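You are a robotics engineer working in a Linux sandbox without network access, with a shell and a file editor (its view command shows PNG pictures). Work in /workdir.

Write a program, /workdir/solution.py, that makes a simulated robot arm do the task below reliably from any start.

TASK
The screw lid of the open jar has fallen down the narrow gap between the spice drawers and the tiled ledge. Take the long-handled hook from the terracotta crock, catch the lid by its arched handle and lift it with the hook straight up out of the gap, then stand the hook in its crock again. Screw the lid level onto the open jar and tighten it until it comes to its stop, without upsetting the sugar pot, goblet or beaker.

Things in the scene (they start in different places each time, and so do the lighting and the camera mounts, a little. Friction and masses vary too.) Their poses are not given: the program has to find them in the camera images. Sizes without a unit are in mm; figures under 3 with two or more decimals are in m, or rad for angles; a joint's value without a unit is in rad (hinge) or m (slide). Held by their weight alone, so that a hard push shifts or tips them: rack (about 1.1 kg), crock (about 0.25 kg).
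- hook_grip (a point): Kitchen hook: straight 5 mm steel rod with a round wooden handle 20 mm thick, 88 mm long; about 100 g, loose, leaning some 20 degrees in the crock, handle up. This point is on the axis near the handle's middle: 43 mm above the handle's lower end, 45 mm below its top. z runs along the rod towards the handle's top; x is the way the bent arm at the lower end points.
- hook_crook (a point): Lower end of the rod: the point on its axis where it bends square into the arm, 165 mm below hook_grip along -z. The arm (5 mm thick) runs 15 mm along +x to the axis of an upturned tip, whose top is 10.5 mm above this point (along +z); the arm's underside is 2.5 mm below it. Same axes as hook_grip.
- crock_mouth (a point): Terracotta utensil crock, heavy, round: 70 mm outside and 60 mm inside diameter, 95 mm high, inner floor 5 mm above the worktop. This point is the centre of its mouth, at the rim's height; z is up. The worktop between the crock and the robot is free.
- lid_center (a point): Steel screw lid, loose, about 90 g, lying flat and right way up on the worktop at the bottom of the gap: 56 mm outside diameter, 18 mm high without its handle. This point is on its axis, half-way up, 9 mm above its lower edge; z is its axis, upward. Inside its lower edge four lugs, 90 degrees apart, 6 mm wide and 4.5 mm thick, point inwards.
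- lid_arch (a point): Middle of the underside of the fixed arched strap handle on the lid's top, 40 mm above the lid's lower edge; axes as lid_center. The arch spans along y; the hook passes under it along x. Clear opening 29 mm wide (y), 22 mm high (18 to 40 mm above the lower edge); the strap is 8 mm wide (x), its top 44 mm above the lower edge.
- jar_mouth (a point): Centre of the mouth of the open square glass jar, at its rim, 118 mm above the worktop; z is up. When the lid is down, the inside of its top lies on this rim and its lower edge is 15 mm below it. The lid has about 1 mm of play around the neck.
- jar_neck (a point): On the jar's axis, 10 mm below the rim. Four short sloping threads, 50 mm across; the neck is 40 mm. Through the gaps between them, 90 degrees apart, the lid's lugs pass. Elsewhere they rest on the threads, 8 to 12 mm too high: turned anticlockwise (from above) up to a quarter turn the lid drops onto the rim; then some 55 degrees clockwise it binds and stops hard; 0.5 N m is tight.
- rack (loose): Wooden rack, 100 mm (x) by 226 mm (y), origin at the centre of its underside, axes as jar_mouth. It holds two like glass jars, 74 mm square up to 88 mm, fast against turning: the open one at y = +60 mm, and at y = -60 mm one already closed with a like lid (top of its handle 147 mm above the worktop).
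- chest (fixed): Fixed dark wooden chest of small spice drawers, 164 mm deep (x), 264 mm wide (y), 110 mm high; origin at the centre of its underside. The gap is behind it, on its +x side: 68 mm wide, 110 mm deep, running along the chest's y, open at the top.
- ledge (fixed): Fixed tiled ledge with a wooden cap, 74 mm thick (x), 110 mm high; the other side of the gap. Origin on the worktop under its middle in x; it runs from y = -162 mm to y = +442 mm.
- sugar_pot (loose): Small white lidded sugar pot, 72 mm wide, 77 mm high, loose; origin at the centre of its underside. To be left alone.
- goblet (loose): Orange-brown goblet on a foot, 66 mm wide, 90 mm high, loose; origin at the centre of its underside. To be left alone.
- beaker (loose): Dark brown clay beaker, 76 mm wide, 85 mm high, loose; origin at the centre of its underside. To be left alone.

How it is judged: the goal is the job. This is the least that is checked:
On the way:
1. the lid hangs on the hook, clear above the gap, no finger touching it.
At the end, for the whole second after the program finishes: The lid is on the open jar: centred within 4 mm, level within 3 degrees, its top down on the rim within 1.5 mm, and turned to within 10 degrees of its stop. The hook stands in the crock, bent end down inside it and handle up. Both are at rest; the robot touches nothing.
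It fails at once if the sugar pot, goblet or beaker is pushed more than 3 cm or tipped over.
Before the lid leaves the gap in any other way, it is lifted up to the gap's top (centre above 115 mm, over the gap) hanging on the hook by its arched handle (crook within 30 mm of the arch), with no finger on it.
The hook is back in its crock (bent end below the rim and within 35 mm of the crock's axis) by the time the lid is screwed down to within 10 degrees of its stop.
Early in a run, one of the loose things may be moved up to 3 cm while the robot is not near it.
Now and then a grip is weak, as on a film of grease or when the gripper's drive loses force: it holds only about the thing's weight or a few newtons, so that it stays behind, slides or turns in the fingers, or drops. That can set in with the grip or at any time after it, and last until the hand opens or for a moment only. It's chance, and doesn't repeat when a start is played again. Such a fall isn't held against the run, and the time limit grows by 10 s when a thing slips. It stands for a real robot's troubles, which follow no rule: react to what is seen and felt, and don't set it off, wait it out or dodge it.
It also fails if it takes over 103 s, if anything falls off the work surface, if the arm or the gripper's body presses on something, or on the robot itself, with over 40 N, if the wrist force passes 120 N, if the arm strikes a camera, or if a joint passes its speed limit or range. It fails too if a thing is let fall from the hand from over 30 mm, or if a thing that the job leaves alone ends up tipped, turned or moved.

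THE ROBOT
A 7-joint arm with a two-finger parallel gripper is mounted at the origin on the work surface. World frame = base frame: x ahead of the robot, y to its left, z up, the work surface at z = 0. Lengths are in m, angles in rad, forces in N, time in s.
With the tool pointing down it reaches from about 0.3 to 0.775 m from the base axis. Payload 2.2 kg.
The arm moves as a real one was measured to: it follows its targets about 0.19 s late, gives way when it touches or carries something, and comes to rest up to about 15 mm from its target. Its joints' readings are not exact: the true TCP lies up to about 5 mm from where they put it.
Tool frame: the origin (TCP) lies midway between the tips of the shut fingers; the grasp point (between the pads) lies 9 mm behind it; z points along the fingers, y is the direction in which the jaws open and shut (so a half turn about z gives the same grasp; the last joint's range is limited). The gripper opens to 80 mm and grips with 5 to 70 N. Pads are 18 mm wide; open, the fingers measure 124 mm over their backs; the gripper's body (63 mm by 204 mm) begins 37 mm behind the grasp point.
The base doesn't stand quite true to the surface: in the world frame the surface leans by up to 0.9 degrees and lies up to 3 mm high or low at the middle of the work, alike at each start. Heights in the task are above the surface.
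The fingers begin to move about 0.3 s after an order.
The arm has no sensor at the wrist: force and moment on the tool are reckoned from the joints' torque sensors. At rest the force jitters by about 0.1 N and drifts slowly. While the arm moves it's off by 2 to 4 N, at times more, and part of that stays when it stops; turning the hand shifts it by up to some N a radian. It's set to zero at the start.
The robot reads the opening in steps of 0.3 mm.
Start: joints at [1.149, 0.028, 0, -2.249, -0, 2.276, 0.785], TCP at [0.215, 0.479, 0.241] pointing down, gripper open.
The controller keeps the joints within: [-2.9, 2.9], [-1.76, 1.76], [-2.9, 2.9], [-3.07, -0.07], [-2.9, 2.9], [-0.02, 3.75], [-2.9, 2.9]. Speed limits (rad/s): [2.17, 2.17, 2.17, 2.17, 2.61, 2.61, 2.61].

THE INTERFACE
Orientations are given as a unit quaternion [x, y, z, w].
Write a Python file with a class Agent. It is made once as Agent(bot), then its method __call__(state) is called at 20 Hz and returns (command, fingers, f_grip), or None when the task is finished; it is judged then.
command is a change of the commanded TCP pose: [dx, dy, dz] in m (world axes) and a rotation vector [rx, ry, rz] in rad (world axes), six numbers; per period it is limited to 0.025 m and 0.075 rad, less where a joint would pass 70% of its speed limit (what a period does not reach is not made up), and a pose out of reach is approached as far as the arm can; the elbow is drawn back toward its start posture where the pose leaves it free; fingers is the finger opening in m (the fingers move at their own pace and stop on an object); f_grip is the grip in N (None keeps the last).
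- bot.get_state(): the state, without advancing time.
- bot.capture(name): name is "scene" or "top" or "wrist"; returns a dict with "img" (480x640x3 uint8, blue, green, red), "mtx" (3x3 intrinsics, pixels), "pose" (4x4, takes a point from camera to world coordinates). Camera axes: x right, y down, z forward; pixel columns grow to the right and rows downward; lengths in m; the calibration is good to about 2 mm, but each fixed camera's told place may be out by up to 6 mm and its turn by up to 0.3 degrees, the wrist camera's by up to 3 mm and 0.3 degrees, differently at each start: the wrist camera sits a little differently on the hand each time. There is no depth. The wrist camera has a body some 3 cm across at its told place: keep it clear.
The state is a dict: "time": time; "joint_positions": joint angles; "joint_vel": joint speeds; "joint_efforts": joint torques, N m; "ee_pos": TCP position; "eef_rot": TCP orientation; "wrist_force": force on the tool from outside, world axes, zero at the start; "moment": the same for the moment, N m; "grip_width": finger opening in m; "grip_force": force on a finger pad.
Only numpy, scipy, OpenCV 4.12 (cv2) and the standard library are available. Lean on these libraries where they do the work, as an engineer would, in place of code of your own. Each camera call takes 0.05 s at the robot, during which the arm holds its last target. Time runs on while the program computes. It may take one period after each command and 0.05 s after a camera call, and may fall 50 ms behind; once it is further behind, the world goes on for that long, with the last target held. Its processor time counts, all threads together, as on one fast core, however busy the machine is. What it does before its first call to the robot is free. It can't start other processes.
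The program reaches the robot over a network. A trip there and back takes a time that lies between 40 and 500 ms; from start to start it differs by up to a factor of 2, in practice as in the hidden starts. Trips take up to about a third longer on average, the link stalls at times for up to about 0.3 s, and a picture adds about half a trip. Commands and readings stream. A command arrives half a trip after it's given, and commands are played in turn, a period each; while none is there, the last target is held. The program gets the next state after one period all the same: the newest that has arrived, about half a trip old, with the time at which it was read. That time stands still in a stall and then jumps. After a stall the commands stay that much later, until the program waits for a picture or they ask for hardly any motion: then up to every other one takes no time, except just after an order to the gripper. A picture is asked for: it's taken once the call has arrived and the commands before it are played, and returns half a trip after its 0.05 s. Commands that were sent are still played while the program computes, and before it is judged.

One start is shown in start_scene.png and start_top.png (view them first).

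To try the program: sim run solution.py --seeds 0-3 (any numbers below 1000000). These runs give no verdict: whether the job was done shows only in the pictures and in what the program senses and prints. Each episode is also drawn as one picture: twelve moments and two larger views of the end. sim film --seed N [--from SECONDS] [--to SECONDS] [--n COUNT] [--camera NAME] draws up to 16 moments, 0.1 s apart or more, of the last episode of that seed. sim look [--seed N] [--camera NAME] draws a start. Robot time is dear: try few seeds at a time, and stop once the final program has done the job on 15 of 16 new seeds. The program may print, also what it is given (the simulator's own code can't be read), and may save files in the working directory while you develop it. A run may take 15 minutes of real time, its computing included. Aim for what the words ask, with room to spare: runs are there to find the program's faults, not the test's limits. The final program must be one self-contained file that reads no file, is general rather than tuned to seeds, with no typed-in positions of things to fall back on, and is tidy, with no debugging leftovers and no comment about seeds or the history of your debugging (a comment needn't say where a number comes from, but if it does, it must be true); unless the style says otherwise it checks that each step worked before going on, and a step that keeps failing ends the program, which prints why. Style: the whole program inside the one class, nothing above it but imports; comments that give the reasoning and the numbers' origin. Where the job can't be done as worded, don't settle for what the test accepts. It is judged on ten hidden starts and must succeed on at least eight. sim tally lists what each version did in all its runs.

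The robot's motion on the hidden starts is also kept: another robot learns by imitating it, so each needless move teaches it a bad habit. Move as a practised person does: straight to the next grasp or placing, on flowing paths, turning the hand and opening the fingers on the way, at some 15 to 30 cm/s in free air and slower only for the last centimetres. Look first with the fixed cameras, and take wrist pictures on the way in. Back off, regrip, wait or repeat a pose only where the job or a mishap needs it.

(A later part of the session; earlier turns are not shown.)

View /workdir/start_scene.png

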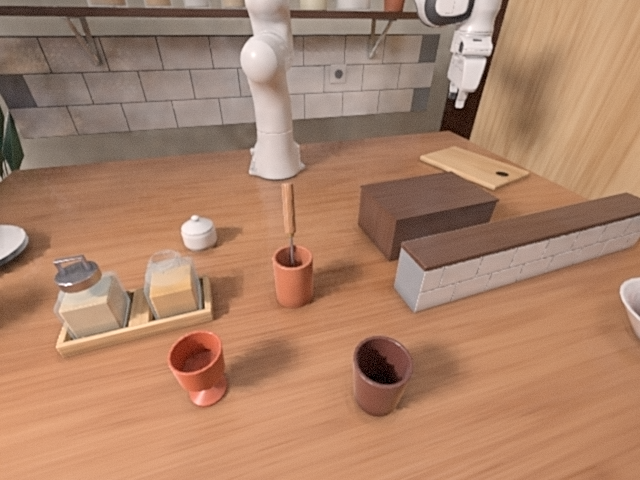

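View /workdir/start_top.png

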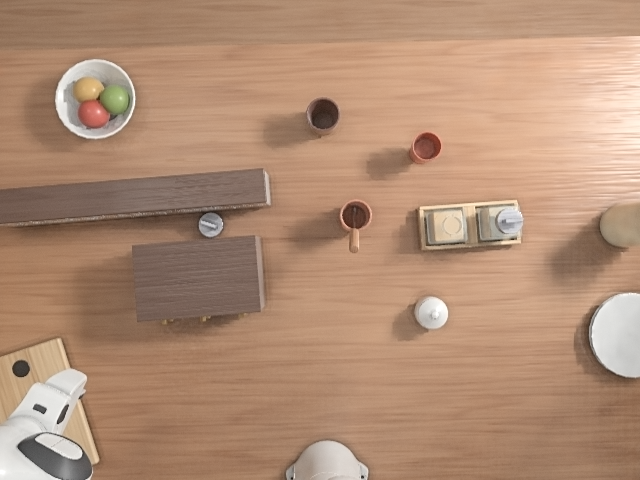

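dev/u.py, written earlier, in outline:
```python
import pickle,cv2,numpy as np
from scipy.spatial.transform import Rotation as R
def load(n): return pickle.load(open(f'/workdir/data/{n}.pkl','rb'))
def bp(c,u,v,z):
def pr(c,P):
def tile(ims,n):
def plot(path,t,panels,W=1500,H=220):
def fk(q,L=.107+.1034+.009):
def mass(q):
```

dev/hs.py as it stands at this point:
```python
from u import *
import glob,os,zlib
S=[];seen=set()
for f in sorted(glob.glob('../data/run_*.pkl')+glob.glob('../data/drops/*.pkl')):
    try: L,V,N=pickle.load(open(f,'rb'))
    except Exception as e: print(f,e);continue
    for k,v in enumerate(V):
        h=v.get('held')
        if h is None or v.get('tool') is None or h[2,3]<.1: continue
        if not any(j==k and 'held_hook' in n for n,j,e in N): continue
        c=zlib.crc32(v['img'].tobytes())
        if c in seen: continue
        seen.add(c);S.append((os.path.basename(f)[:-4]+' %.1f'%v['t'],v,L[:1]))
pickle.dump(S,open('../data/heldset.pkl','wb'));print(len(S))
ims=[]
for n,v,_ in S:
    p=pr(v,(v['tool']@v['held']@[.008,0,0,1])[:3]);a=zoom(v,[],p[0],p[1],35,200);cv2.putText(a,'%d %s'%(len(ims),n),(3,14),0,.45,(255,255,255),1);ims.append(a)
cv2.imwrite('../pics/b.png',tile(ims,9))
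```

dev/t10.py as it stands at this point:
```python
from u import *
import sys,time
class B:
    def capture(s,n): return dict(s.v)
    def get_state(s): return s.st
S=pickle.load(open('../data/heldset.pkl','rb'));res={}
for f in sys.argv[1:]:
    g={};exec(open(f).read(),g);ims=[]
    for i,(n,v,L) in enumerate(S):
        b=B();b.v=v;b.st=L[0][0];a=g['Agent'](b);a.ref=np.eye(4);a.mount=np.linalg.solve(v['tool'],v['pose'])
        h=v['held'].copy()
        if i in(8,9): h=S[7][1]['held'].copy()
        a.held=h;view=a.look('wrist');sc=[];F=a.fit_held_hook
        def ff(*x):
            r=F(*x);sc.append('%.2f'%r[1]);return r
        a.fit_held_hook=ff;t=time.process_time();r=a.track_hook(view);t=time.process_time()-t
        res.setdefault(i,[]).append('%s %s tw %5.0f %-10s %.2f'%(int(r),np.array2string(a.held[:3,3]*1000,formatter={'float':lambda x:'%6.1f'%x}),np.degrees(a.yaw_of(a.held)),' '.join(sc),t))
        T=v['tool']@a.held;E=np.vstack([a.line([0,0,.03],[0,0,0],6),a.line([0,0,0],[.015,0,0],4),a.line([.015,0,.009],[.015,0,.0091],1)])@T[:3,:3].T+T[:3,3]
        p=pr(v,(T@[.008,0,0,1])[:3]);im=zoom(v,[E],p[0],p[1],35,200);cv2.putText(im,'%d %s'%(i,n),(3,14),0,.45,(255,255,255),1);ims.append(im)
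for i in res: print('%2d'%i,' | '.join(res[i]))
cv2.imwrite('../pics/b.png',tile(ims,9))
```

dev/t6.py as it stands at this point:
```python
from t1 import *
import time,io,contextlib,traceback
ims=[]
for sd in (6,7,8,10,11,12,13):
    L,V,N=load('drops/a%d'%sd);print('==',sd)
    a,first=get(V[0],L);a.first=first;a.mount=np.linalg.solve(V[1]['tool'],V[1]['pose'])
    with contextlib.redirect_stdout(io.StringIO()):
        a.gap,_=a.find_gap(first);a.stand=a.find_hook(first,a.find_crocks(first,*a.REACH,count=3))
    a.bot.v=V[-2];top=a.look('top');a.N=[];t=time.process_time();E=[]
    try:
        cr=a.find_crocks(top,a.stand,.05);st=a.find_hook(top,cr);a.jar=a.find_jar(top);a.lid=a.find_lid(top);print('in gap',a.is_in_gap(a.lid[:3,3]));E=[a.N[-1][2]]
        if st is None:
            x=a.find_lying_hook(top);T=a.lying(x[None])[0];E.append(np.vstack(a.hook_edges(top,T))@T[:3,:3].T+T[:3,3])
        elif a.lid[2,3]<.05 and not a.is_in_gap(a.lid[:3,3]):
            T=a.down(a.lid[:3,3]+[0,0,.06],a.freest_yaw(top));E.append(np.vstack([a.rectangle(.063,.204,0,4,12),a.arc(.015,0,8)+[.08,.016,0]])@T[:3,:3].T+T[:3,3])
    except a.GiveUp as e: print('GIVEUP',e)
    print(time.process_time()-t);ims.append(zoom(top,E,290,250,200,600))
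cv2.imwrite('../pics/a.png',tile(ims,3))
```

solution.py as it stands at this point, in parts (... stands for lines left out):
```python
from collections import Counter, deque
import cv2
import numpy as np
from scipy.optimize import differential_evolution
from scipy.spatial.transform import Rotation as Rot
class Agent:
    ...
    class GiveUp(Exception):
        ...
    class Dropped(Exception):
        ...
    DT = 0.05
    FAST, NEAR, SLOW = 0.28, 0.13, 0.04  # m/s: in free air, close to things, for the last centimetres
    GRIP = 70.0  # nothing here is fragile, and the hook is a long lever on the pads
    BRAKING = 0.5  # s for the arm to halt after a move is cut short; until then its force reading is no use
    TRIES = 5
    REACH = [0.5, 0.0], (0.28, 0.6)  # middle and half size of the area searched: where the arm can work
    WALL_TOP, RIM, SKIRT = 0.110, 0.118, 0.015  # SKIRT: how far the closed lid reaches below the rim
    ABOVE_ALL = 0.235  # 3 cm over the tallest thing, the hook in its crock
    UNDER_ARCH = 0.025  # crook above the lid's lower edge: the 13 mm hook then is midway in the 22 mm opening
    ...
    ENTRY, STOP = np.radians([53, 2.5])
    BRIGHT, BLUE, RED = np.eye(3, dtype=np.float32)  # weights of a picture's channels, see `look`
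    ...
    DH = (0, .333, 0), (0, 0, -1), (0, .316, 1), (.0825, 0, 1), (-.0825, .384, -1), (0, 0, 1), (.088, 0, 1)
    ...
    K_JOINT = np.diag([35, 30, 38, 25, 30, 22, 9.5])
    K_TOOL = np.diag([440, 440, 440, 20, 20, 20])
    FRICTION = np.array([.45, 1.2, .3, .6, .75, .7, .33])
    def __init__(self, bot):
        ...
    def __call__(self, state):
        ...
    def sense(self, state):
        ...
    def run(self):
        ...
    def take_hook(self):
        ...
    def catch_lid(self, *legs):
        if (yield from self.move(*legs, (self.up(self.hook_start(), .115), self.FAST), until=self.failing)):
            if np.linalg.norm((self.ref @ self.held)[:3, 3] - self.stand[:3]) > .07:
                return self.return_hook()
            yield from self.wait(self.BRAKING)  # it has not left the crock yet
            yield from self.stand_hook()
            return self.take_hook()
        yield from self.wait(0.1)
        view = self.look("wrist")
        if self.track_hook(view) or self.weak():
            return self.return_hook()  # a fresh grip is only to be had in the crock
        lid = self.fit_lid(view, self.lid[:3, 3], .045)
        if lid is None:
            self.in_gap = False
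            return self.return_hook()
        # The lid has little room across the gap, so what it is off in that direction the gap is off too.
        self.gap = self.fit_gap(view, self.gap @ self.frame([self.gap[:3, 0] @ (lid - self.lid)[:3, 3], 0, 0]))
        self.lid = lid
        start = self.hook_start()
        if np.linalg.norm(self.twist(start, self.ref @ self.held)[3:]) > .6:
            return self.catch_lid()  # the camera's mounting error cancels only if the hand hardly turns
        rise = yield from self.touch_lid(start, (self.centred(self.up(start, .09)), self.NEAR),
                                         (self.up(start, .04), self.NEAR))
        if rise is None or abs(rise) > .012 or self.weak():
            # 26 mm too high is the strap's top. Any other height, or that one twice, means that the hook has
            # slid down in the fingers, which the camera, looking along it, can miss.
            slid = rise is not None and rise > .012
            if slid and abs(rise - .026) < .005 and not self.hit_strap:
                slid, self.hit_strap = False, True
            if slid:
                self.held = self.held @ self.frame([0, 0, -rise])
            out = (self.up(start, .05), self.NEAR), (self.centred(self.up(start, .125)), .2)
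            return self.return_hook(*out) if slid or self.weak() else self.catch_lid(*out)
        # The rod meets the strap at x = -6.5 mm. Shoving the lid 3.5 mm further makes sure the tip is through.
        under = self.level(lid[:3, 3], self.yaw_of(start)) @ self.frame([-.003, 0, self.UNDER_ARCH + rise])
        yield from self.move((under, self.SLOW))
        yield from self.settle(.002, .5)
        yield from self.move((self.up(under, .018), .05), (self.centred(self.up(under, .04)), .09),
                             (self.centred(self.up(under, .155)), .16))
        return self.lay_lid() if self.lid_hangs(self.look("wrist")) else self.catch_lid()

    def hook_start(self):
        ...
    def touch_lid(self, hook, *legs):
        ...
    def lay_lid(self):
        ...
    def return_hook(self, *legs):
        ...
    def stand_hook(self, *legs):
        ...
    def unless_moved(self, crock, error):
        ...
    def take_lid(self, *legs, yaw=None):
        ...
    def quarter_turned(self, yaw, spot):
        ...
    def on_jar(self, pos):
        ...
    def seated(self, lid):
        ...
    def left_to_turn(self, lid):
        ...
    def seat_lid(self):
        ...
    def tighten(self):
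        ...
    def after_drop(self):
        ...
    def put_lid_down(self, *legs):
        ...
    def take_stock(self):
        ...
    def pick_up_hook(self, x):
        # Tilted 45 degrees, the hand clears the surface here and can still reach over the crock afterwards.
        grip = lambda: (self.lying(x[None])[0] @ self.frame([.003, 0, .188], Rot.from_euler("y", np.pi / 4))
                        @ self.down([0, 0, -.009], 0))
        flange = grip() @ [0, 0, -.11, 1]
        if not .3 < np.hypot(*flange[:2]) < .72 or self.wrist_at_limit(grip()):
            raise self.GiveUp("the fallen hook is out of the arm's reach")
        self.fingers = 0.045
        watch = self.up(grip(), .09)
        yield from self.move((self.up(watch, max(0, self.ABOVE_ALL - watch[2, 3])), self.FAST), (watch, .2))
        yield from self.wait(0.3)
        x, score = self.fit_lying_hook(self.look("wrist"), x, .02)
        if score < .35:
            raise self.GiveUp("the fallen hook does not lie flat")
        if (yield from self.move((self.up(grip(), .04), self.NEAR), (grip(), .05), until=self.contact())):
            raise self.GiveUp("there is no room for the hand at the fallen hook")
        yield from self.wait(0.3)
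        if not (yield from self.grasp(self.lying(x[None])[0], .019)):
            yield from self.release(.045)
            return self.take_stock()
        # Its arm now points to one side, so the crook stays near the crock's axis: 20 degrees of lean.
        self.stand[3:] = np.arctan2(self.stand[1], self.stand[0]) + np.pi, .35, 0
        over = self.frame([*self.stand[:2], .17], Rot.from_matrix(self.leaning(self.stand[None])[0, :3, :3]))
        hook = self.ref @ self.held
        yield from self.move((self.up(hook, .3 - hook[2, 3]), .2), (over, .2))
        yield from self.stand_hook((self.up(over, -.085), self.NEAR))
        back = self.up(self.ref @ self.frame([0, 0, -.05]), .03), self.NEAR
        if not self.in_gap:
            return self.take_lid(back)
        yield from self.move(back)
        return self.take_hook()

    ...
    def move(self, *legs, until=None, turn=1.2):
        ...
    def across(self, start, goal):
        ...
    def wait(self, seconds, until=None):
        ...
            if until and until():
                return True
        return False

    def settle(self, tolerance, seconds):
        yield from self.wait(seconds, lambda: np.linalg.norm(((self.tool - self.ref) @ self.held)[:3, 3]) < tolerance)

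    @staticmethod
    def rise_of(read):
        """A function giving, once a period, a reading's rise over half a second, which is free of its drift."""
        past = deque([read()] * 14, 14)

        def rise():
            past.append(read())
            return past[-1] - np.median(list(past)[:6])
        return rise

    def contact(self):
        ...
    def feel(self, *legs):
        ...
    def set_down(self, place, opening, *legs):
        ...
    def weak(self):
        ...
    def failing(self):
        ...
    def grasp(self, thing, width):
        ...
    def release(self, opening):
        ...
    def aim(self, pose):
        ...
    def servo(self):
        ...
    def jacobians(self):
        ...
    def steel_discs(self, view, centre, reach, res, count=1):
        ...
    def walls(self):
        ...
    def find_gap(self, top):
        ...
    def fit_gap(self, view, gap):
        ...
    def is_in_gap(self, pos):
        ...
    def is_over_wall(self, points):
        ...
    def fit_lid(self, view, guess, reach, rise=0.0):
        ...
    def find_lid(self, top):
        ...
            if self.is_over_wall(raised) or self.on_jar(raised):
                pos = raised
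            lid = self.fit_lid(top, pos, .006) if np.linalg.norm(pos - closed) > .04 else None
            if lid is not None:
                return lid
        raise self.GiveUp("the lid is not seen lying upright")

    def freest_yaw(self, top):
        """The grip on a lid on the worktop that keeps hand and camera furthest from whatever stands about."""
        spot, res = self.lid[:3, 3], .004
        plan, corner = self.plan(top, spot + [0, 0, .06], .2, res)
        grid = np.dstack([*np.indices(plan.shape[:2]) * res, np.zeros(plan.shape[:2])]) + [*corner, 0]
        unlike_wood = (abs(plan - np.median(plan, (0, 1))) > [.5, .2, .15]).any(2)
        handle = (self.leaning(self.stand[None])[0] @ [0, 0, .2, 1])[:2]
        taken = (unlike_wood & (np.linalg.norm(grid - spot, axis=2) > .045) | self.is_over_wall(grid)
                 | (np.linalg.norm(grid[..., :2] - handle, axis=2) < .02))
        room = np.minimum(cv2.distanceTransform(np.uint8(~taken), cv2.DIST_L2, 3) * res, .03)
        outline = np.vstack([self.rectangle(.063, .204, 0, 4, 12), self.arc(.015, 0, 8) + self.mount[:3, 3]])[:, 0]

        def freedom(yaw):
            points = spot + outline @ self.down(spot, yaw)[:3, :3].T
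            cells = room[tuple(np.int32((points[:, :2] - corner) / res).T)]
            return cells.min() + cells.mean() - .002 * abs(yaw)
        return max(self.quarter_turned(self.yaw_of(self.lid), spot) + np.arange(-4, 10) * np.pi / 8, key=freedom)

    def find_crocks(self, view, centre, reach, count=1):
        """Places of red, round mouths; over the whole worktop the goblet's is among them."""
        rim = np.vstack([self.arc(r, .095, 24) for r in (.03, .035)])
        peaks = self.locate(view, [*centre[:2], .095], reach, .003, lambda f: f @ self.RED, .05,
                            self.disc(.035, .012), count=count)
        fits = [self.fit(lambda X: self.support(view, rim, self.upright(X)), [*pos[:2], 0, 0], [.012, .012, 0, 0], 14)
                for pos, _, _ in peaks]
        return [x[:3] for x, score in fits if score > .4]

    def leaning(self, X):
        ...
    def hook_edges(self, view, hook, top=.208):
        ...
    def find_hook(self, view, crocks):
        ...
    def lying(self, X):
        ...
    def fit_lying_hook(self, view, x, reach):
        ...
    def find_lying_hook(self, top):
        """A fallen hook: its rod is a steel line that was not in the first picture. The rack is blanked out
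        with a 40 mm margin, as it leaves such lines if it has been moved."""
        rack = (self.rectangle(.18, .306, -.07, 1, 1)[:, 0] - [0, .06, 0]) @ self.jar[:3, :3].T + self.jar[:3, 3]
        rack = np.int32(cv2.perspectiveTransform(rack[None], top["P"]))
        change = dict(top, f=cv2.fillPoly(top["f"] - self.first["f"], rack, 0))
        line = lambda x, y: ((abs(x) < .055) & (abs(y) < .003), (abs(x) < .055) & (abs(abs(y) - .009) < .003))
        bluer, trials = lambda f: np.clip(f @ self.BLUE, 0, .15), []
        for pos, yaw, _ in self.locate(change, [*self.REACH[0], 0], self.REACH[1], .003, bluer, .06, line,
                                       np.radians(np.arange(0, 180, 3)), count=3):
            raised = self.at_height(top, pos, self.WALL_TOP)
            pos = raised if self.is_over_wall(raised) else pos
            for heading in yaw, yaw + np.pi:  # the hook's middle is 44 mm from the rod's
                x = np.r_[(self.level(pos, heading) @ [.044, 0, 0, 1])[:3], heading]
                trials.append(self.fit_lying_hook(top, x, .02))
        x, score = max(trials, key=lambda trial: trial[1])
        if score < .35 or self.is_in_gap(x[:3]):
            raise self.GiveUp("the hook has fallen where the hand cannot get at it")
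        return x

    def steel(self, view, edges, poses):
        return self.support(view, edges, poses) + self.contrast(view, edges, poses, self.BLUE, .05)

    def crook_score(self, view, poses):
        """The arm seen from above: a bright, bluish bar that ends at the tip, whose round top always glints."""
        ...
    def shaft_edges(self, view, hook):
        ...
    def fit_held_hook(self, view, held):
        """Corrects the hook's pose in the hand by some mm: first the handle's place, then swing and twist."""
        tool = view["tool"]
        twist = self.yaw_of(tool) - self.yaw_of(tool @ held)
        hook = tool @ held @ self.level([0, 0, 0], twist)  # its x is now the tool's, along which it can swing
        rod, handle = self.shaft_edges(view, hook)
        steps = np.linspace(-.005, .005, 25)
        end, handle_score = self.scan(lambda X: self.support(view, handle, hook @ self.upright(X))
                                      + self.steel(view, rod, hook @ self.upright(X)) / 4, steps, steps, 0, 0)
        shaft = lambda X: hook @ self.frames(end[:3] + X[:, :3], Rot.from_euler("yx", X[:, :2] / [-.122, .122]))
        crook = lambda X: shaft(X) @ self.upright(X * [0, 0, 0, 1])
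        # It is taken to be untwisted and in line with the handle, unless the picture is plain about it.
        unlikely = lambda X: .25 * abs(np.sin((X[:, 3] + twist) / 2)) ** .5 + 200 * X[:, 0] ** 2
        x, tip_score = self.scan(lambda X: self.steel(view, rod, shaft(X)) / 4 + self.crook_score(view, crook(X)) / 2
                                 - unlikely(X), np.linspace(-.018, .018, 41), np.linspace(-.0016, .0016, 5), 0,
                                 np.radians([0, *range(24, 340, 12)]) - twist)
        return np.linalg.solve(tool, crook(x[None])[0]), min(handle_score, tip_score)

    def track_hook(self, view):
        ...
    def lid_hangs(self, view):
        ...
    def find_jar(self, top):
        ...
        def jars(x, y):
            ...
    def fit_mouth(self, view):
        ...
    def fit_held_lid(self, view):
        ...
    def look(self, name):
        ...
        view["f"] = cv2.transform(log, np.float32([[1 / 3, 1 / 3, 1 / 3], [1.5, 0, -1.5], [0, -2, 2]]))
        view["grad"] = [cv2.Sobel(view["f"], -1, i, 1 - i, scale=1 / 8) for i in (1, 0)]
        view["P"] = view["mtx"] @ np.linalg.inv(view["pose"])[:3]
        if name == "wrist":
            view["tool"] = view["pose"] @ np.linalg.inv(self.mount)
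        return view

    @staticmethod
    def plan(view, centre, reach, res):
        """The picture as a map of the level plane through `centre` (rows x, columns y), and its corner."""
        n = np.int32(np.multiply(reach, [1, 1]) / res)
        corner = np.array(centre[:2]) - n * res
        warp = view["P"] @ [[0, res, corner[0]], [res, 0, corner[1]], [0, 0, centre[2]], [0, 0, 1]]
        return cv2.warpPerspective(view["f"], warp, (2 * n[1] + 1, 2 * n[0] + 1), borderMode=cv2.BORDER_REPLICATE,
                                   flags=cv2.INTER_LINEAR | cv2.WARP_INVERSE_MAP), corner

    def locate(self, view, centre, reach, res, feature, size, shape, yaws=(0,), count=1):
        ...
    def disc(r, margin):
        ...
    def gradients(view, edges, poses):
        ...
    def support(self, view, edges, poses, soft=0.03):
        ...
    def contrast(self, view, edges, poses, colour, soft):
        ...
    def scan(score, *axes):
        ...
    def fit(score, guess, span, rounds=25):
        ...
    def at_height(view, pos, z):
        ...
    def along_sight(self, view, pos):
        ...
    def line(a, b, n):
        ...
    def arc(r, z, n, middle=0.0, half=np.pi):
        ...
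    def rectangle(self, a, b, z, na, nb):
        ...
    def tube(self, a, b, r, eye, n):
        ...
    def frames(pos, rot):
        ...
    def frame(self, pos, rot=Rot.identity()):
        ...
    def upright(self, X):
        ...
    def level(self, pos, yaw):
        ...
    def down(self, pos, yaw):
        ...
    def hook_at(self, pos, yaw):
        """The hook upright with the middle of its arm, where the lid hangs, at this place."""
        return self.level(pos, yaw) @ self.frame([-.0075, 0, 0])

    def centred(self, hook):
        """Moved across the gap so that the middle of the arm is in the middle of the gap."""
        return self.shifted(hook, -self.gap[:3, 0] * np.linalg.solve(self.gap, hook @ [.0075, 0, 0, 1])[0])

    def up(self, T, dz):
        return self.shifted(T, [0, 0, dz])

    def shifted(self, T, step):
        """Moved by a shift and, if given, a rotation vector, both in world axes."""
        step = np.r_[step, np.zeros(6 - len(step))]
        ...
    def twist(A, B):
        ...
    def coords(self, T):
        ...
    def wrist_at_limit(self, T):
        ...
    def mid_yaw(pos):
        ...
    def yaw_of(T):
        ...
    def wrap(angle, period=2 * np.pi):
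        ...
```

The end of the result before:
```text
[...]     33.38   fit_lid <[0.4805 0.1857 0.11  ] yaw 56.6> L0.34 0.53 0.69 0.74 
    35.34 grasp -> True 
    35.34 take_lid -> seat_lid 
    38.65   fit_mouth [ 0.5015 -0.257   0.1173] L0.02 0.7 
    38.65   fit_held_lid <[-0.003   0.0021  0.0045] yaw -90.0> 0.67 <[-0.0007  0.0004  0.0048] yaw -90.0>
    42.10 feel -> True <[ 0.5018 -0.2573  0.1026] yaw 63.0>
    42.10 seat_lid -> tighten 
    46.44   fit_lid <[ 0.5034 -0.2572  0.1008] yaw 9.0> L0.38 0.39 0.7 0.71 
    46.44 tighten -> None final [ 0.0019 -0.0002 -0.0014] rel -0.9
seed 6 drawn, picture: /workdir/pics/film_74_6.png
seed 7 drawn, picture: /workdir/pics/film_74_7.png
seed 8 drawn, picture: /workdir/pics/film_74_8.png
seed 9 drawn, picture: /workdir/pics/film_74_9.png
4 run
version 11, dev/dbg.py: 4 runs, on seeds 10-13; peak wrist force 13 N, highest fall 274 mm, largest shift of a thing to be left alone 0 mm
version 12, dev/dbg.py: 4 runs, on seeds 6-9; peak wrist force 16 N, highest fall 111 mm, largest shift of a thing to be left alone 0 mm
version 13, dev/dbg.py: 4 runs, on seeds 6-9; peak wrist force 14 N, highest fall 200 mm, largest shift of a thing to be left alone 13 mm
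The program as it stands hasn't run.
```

```bash
cd /workdir && sim film --seed 9 --from 19 --to 31 --n 12 --camera scene; cp data/run_9.pkl data/drops/c9.pkl; cp data/run_8.pkl data/drops/c8.pkl; cd dev; python3 - <<'P'
from u import *
L,V,N=load('run_9');k=2
E=[e for n,j,e in N if j==k and n=='fit_held_hook']
tops=[v for v in V if v['name']=='top']
cv2.imwrite('../pics/a.png',tile([zoom(V[k],[],290,180,45,600),zoom(V[k],E,290,180,45,600),zoom(V[k],E,290,240,200,600)]+[zoom(v,[],380,250,150,600) for v in tops],3))
P
```

View /workdir/pics/a.png

```text
picture: /workdir/pics/part_1_9.png
```

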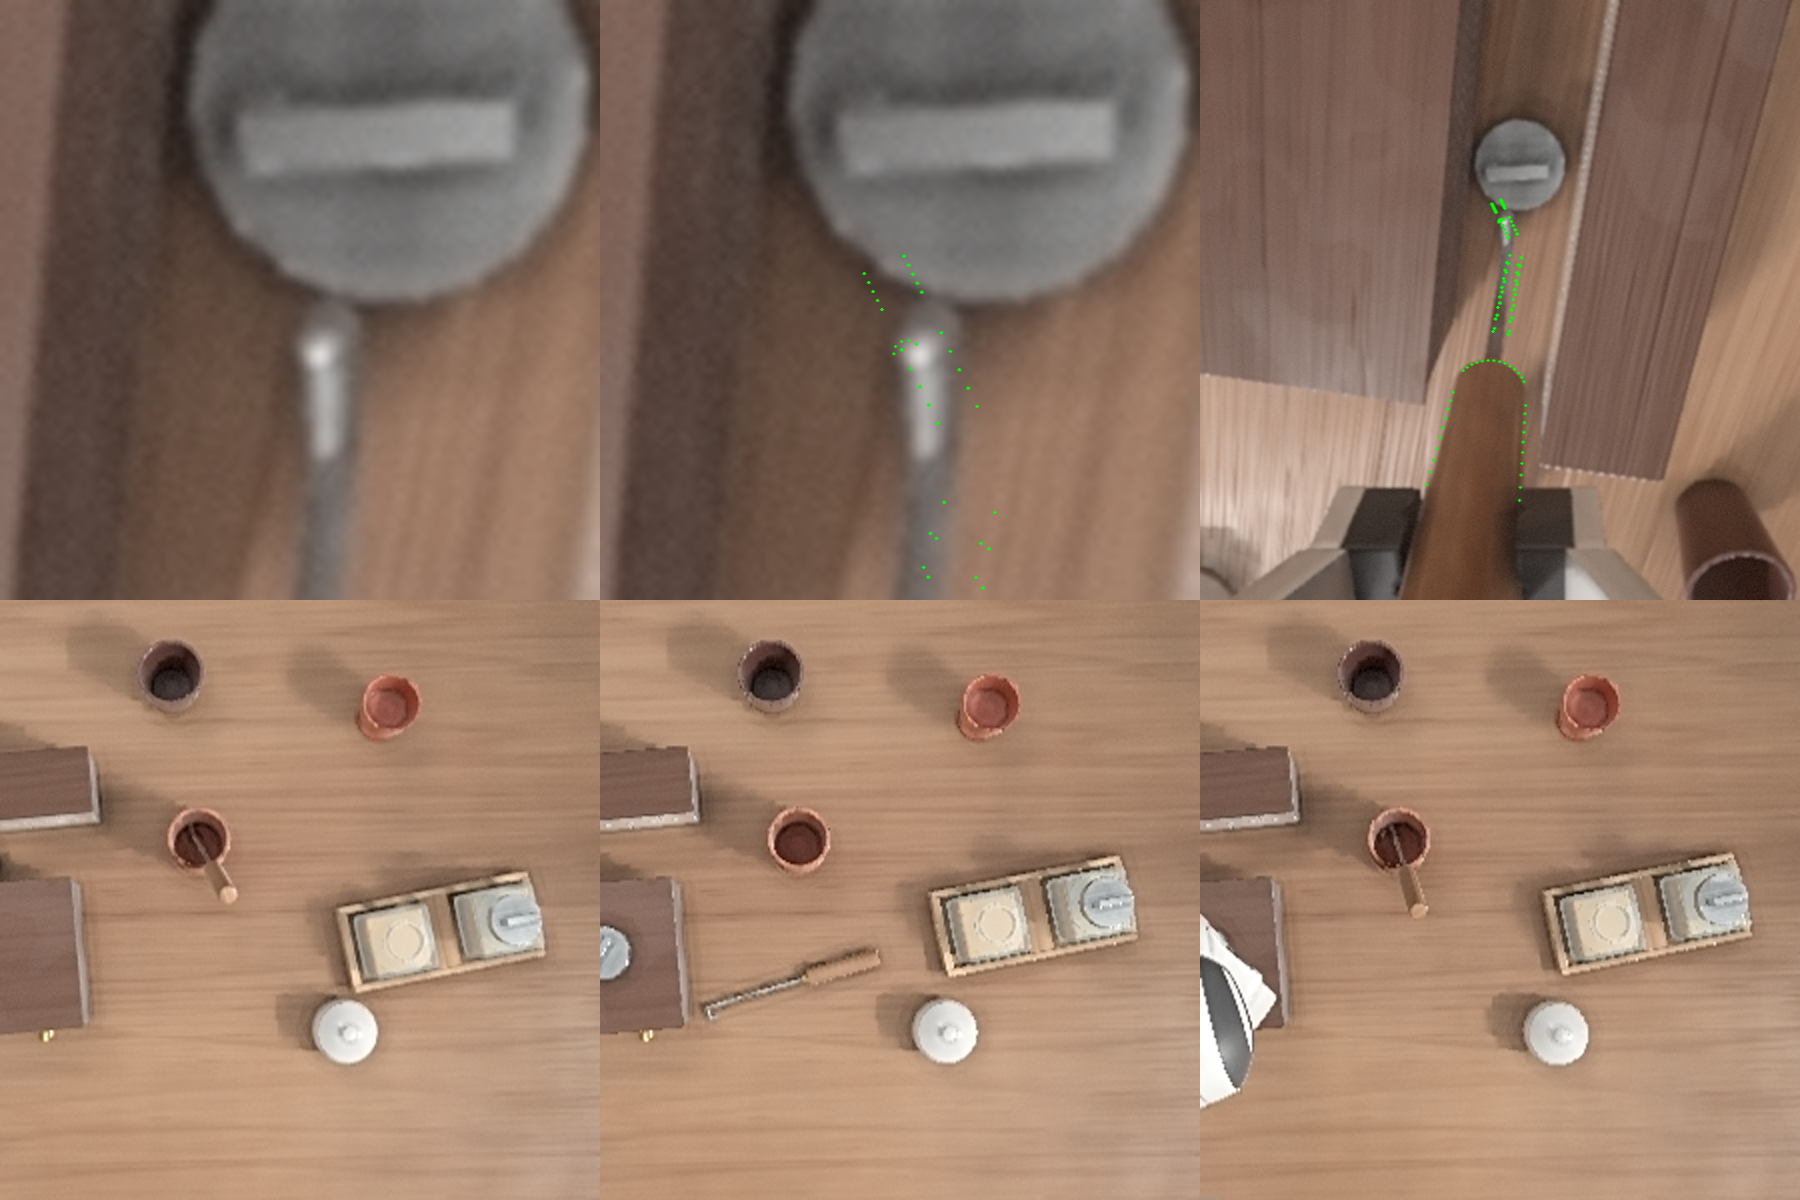

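```bash
cd /workdir && python3 - <<'P'
s=open('solution.py').read()
def rep(a,b,n=1):
    global s
    assert s.count(a)==n,(a,s.count(a))
    s=s.replace(a,b)
a=s.index("        # It is taken to be untwisted and"); b=s.index("        return np.linalg.solve(tool, crook(x[None])[0])")
s=s[:a]+'''        score = lambda X: self.steel(view, rod, shaft(X)) / 4 + self.crook_score(view, crook(X)) / 2 - 200 * X[:, 0] ** 2
        swings = np.linspace(-.018, .018, 41)
        x, tip_score = self.scan(score, swings, np.linspace(-.004, .004, 13), 0, -twist)
        other, other_score = self.scan(score, swings, x[1] + np.array([-.001, 0, .001]), 0,
                                       np.radians(np.arange(24, 340, 12)) - twist)
        if other_score > tip_score + .25:  # only a mishap twists it, so the picture must be plain about that
            x, tip_score = other, other_score
'''+s[b:]
rep('''        if (yield from self.move(*legs, (self.up(self.hook_start(), .115), self.FAST), until=self.failing)):''',
'''        watch = self.hook_start() @ self.frame([-.01, 0, .115])  # from here the tip is seen clear of the lid
        if (yield from self.move(*legs, (watch, self.FAST), until=self.failing)):''')
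a=s.index("    def freest_yaw"); b=s.index("    def find_crocks")
s=s[:a]+'''    def room_near(self, top, spot):
        """A function giving, for points around a thing on the worktop, their distance from whatever else stands
        there, up to 3 cm."""
        res = .004
        plan, corner = self.plan(top, spot + [0, 0, .06], .22, res)
        grid = np.dstack([*np.indices(plan.shape[:2]) * res, np.zeros(plan.shape[:2])]) + [*corner, 0]
        unlike_wood = (abs(plan - np.median(plan, (0, 1))) > [.5, .2, .15]).any(2)
        handle = (self.leaning(self.stand[None])[0] @ [0, 0, .2, 1])[:2]
        taken = (unlike_wood & (np.linalg.norm(grid - spot, axis=2) > .045) | self.is_over_wall(grid)
                 | (np.linalg.norm(grid[..., :2] - handle, axis=2) < .02))
        room = np.minimum(cv2.distanceTransform(np.uint8(~taken), cv2.DIST_L2, 3) * res, .03)
        return lambda pose, points: room[tuple(np.int32((self.placed(pose, points)[:, :2] - corner) / res).T)]

    def freest_yaw(self, top):
        """The grip on a lid on the worktop that keeps hand and camera furthest from whatever stands about."""
        spot = self.lid[:3, 3]
        room = self.room_near(top, spot)
        outline = np.vstack([self.rectangle(.063, .204, 0, 4, 12), self.arc(.015, 0, 8) + self.mount[:3, 3]])[:, 0]

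        def freedom(yaw):
            clear = room(self.down(spot, yaw), outline)
            return clear.min() + clear.mean() - .002 * abs(yaw)
        return max(self.quarter_turned(self.yaw_of(self.lid), spot) + np.arange(-4, 10) * np.pi / 8, key=freedom)

'''+s[b:]
rep('''        rack = (self.rectangle(.18, .306, -.07, 1, 1)[:, 0] - [0, .06, 0]) @ self.jar[:3, :3].T + self.jar[:3, 3]
''','''        rack = self.placed(self.jar, self.rectangle(.18, .306, -.07, 1, 1)[:, 0] - [0, .06, 0])
''')
rep('''            raise self.GiveUp("the hook has fallen where the hand cannot get at it")
        return x
''','''            raise self.GiveUp("the hook has fallen where the hand cannot get at it")
        # The tilted hand is lower than the things about for some 13 cm beyond the grip.
        grip = self.level(x[:3], x[3]) @ self.frame([.083, 0, 0])
        hand = self.rectangle(.12, .204, 0, 8, 12)[:, 0] + [.07, 0, 0]
        if x[2] < .05 and self.room_near(top, grip[:3, 3])(grip, hand).min() == 0:
            raise self.GiveUp("there is no room for the hand at the fallen hook")
        return x
''')
rep('''            raise self.GiveUp("there is no room for the hand at the fallen hook")
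        yield from self.wait(0.3)''','''            raise self.GiveUp("the hand has met something on its way to the fallen hook")
        yield from self.wait(0.3)''')
rep('''    def up(self, T, dz):''','''    @staticmethod
    def placed(T, points):
        return points @ T[:3, :3].T + T[:3, 3]

    def up(self, T, dz):''')
open('solution.py','w').write(s)
P
cd dev; python3 hs.py; python3 t10.py ../solution.py | awk '{printf "%s ", $0; if (NR%2==0) print ""}'; echo
sed -i "s/for sd in (6,7,8,10,11,12,13)/for sd in ('a7','a8','a10','a12','a13','c9')/; s#'drops/a%d'%sd#'drops/'+sd#; s/a.bot.v=V\[-2\]/a.bot.v=[v for v in V if v['name']=='top'][1] if sd=='c9' else V[-2]/" t6.py; python3 t6.py | grep -E "==|GIVE|find_lying|freest|Error"
```

View /workdir/pics/b.png

```text
37
 0 0 [   4.3    0.1  171.4] tw     0 0.95       0.07  1 0 [   2.6    0.1  170.4] tw     0 0.86       0.07 
 2 0 [  -0.6    1.6  170.5] tw    -0 1.00       0.07  3 0 [  -1.1   -0.2  171.2] tw     0 1.04       0.07 
 4 0 [   2.3   -1.1  169.8] tw    -0 0.98       0.07  5 0 [  -5.8   -1.8  174.2] tw   -96 0.86       0.07 
 6 0 [  -4.9   -2.1  174.2] tw  -104 0.93       0.07  7 0 [   2.4   -1.1  169.8] tw    -0 0.98       0.07 
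 8 0 [ -11.5   -1.0  169.8] tw    -0 0.97       0.07  9 0 [ -12.0   -2.7  169.8] tw    -0 0.92       0.07 
10 0 [  -0.4    1.3  171.3] tw   168 0.63 0.61  0.23 11 0 [  -0.0    3.7  165.1] tw   180 0.88       0.06 
12 0 [  -0.3    1.7  165.5] tw   168 0.91       0.06 13 0 [  -0.2   -2.2  170.1] tw    -0 0.91       0.07 
14 0 [   7.0   -4.9  163.9] tw    24 0.27 0.27  0.22 15 0 [   1.9   -1.0  169.8] tw    -0 0.96       0.07 
16 0 [   0.3   -1.9  169.9] tw    -0 0.91       0.06 17 0 [   1.3    0.7  170.3] tw     0 0.90       0.07 
18 0 [   0.4    1.6  170.8] tw    -0 0.88       0.07 19 0 [   1.2    1.8  170.8] tw    -0 0.97       0.07 
20 0 [  -0.9    1.7  170.4] tw     0 0.99       0.07 21 0 [  -0.5    1.7  170.4] tw     0 0.97       0.06 
22 0 [  -2.1   -0.1  170.9] tw     0 1.03       0.06 23 0 [  -1.5    0.7  170.9] tw     0 0.95       0.06 
24 0 [  -1.3    0.6  171.1] tw    -0 0.89       0.07 25 0 [  -2.7    1.1  171.1] tw    -0 0.90       0.07 
26 0 [   4.3   -2.6  170.0] tw     0 1.04       0.07 27 0 [   4.7   -1.7  170.1] tw     0 0.88       0.06 
28 0 [  -0.7    0.1  170.9] tw     0 1.04       0.07 29 0 [  -0.6    0.4  170.9] tw     0 0.92       0.07 
30 0 [  -4.6   -0.6  170.7] tw    -0 0.95       0.06 31 0 [   1.1    1.3  170.7] tw    -0 0.87       0.07 
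32 0 [   2.4    2.1  170.1] tw     0 0.94       0.07 33 0 [  -3.5    0.1  170.6] tw    -0 0.94       0.07 
34 0 [  -2.6   -0.2  170.6] tw    -0 0.86       0.07 35 0 [   6.3    0.2  171.1] tw     0 0.86       0.07 
36 0 [   5.9    0.1  171.1] tw     0 0.82       0.07 
== a7
GIVEUP the hook has fallen where the hand cannot get at it
== a8
0.47   find_lying_hook [0.499  0.3408 0.11   1.7475] 0.05 0.05 
== a10
0.33   find_lying_hook [0.3067 0.1578 0.     4.0436] 0.3 0.36 
== a12
0.41   freest_yaw -1.591 
== a13
0.31   freest_yaw 0.8032 
== c9
GIVEUP there is no room for the hand at the fallen hook
```

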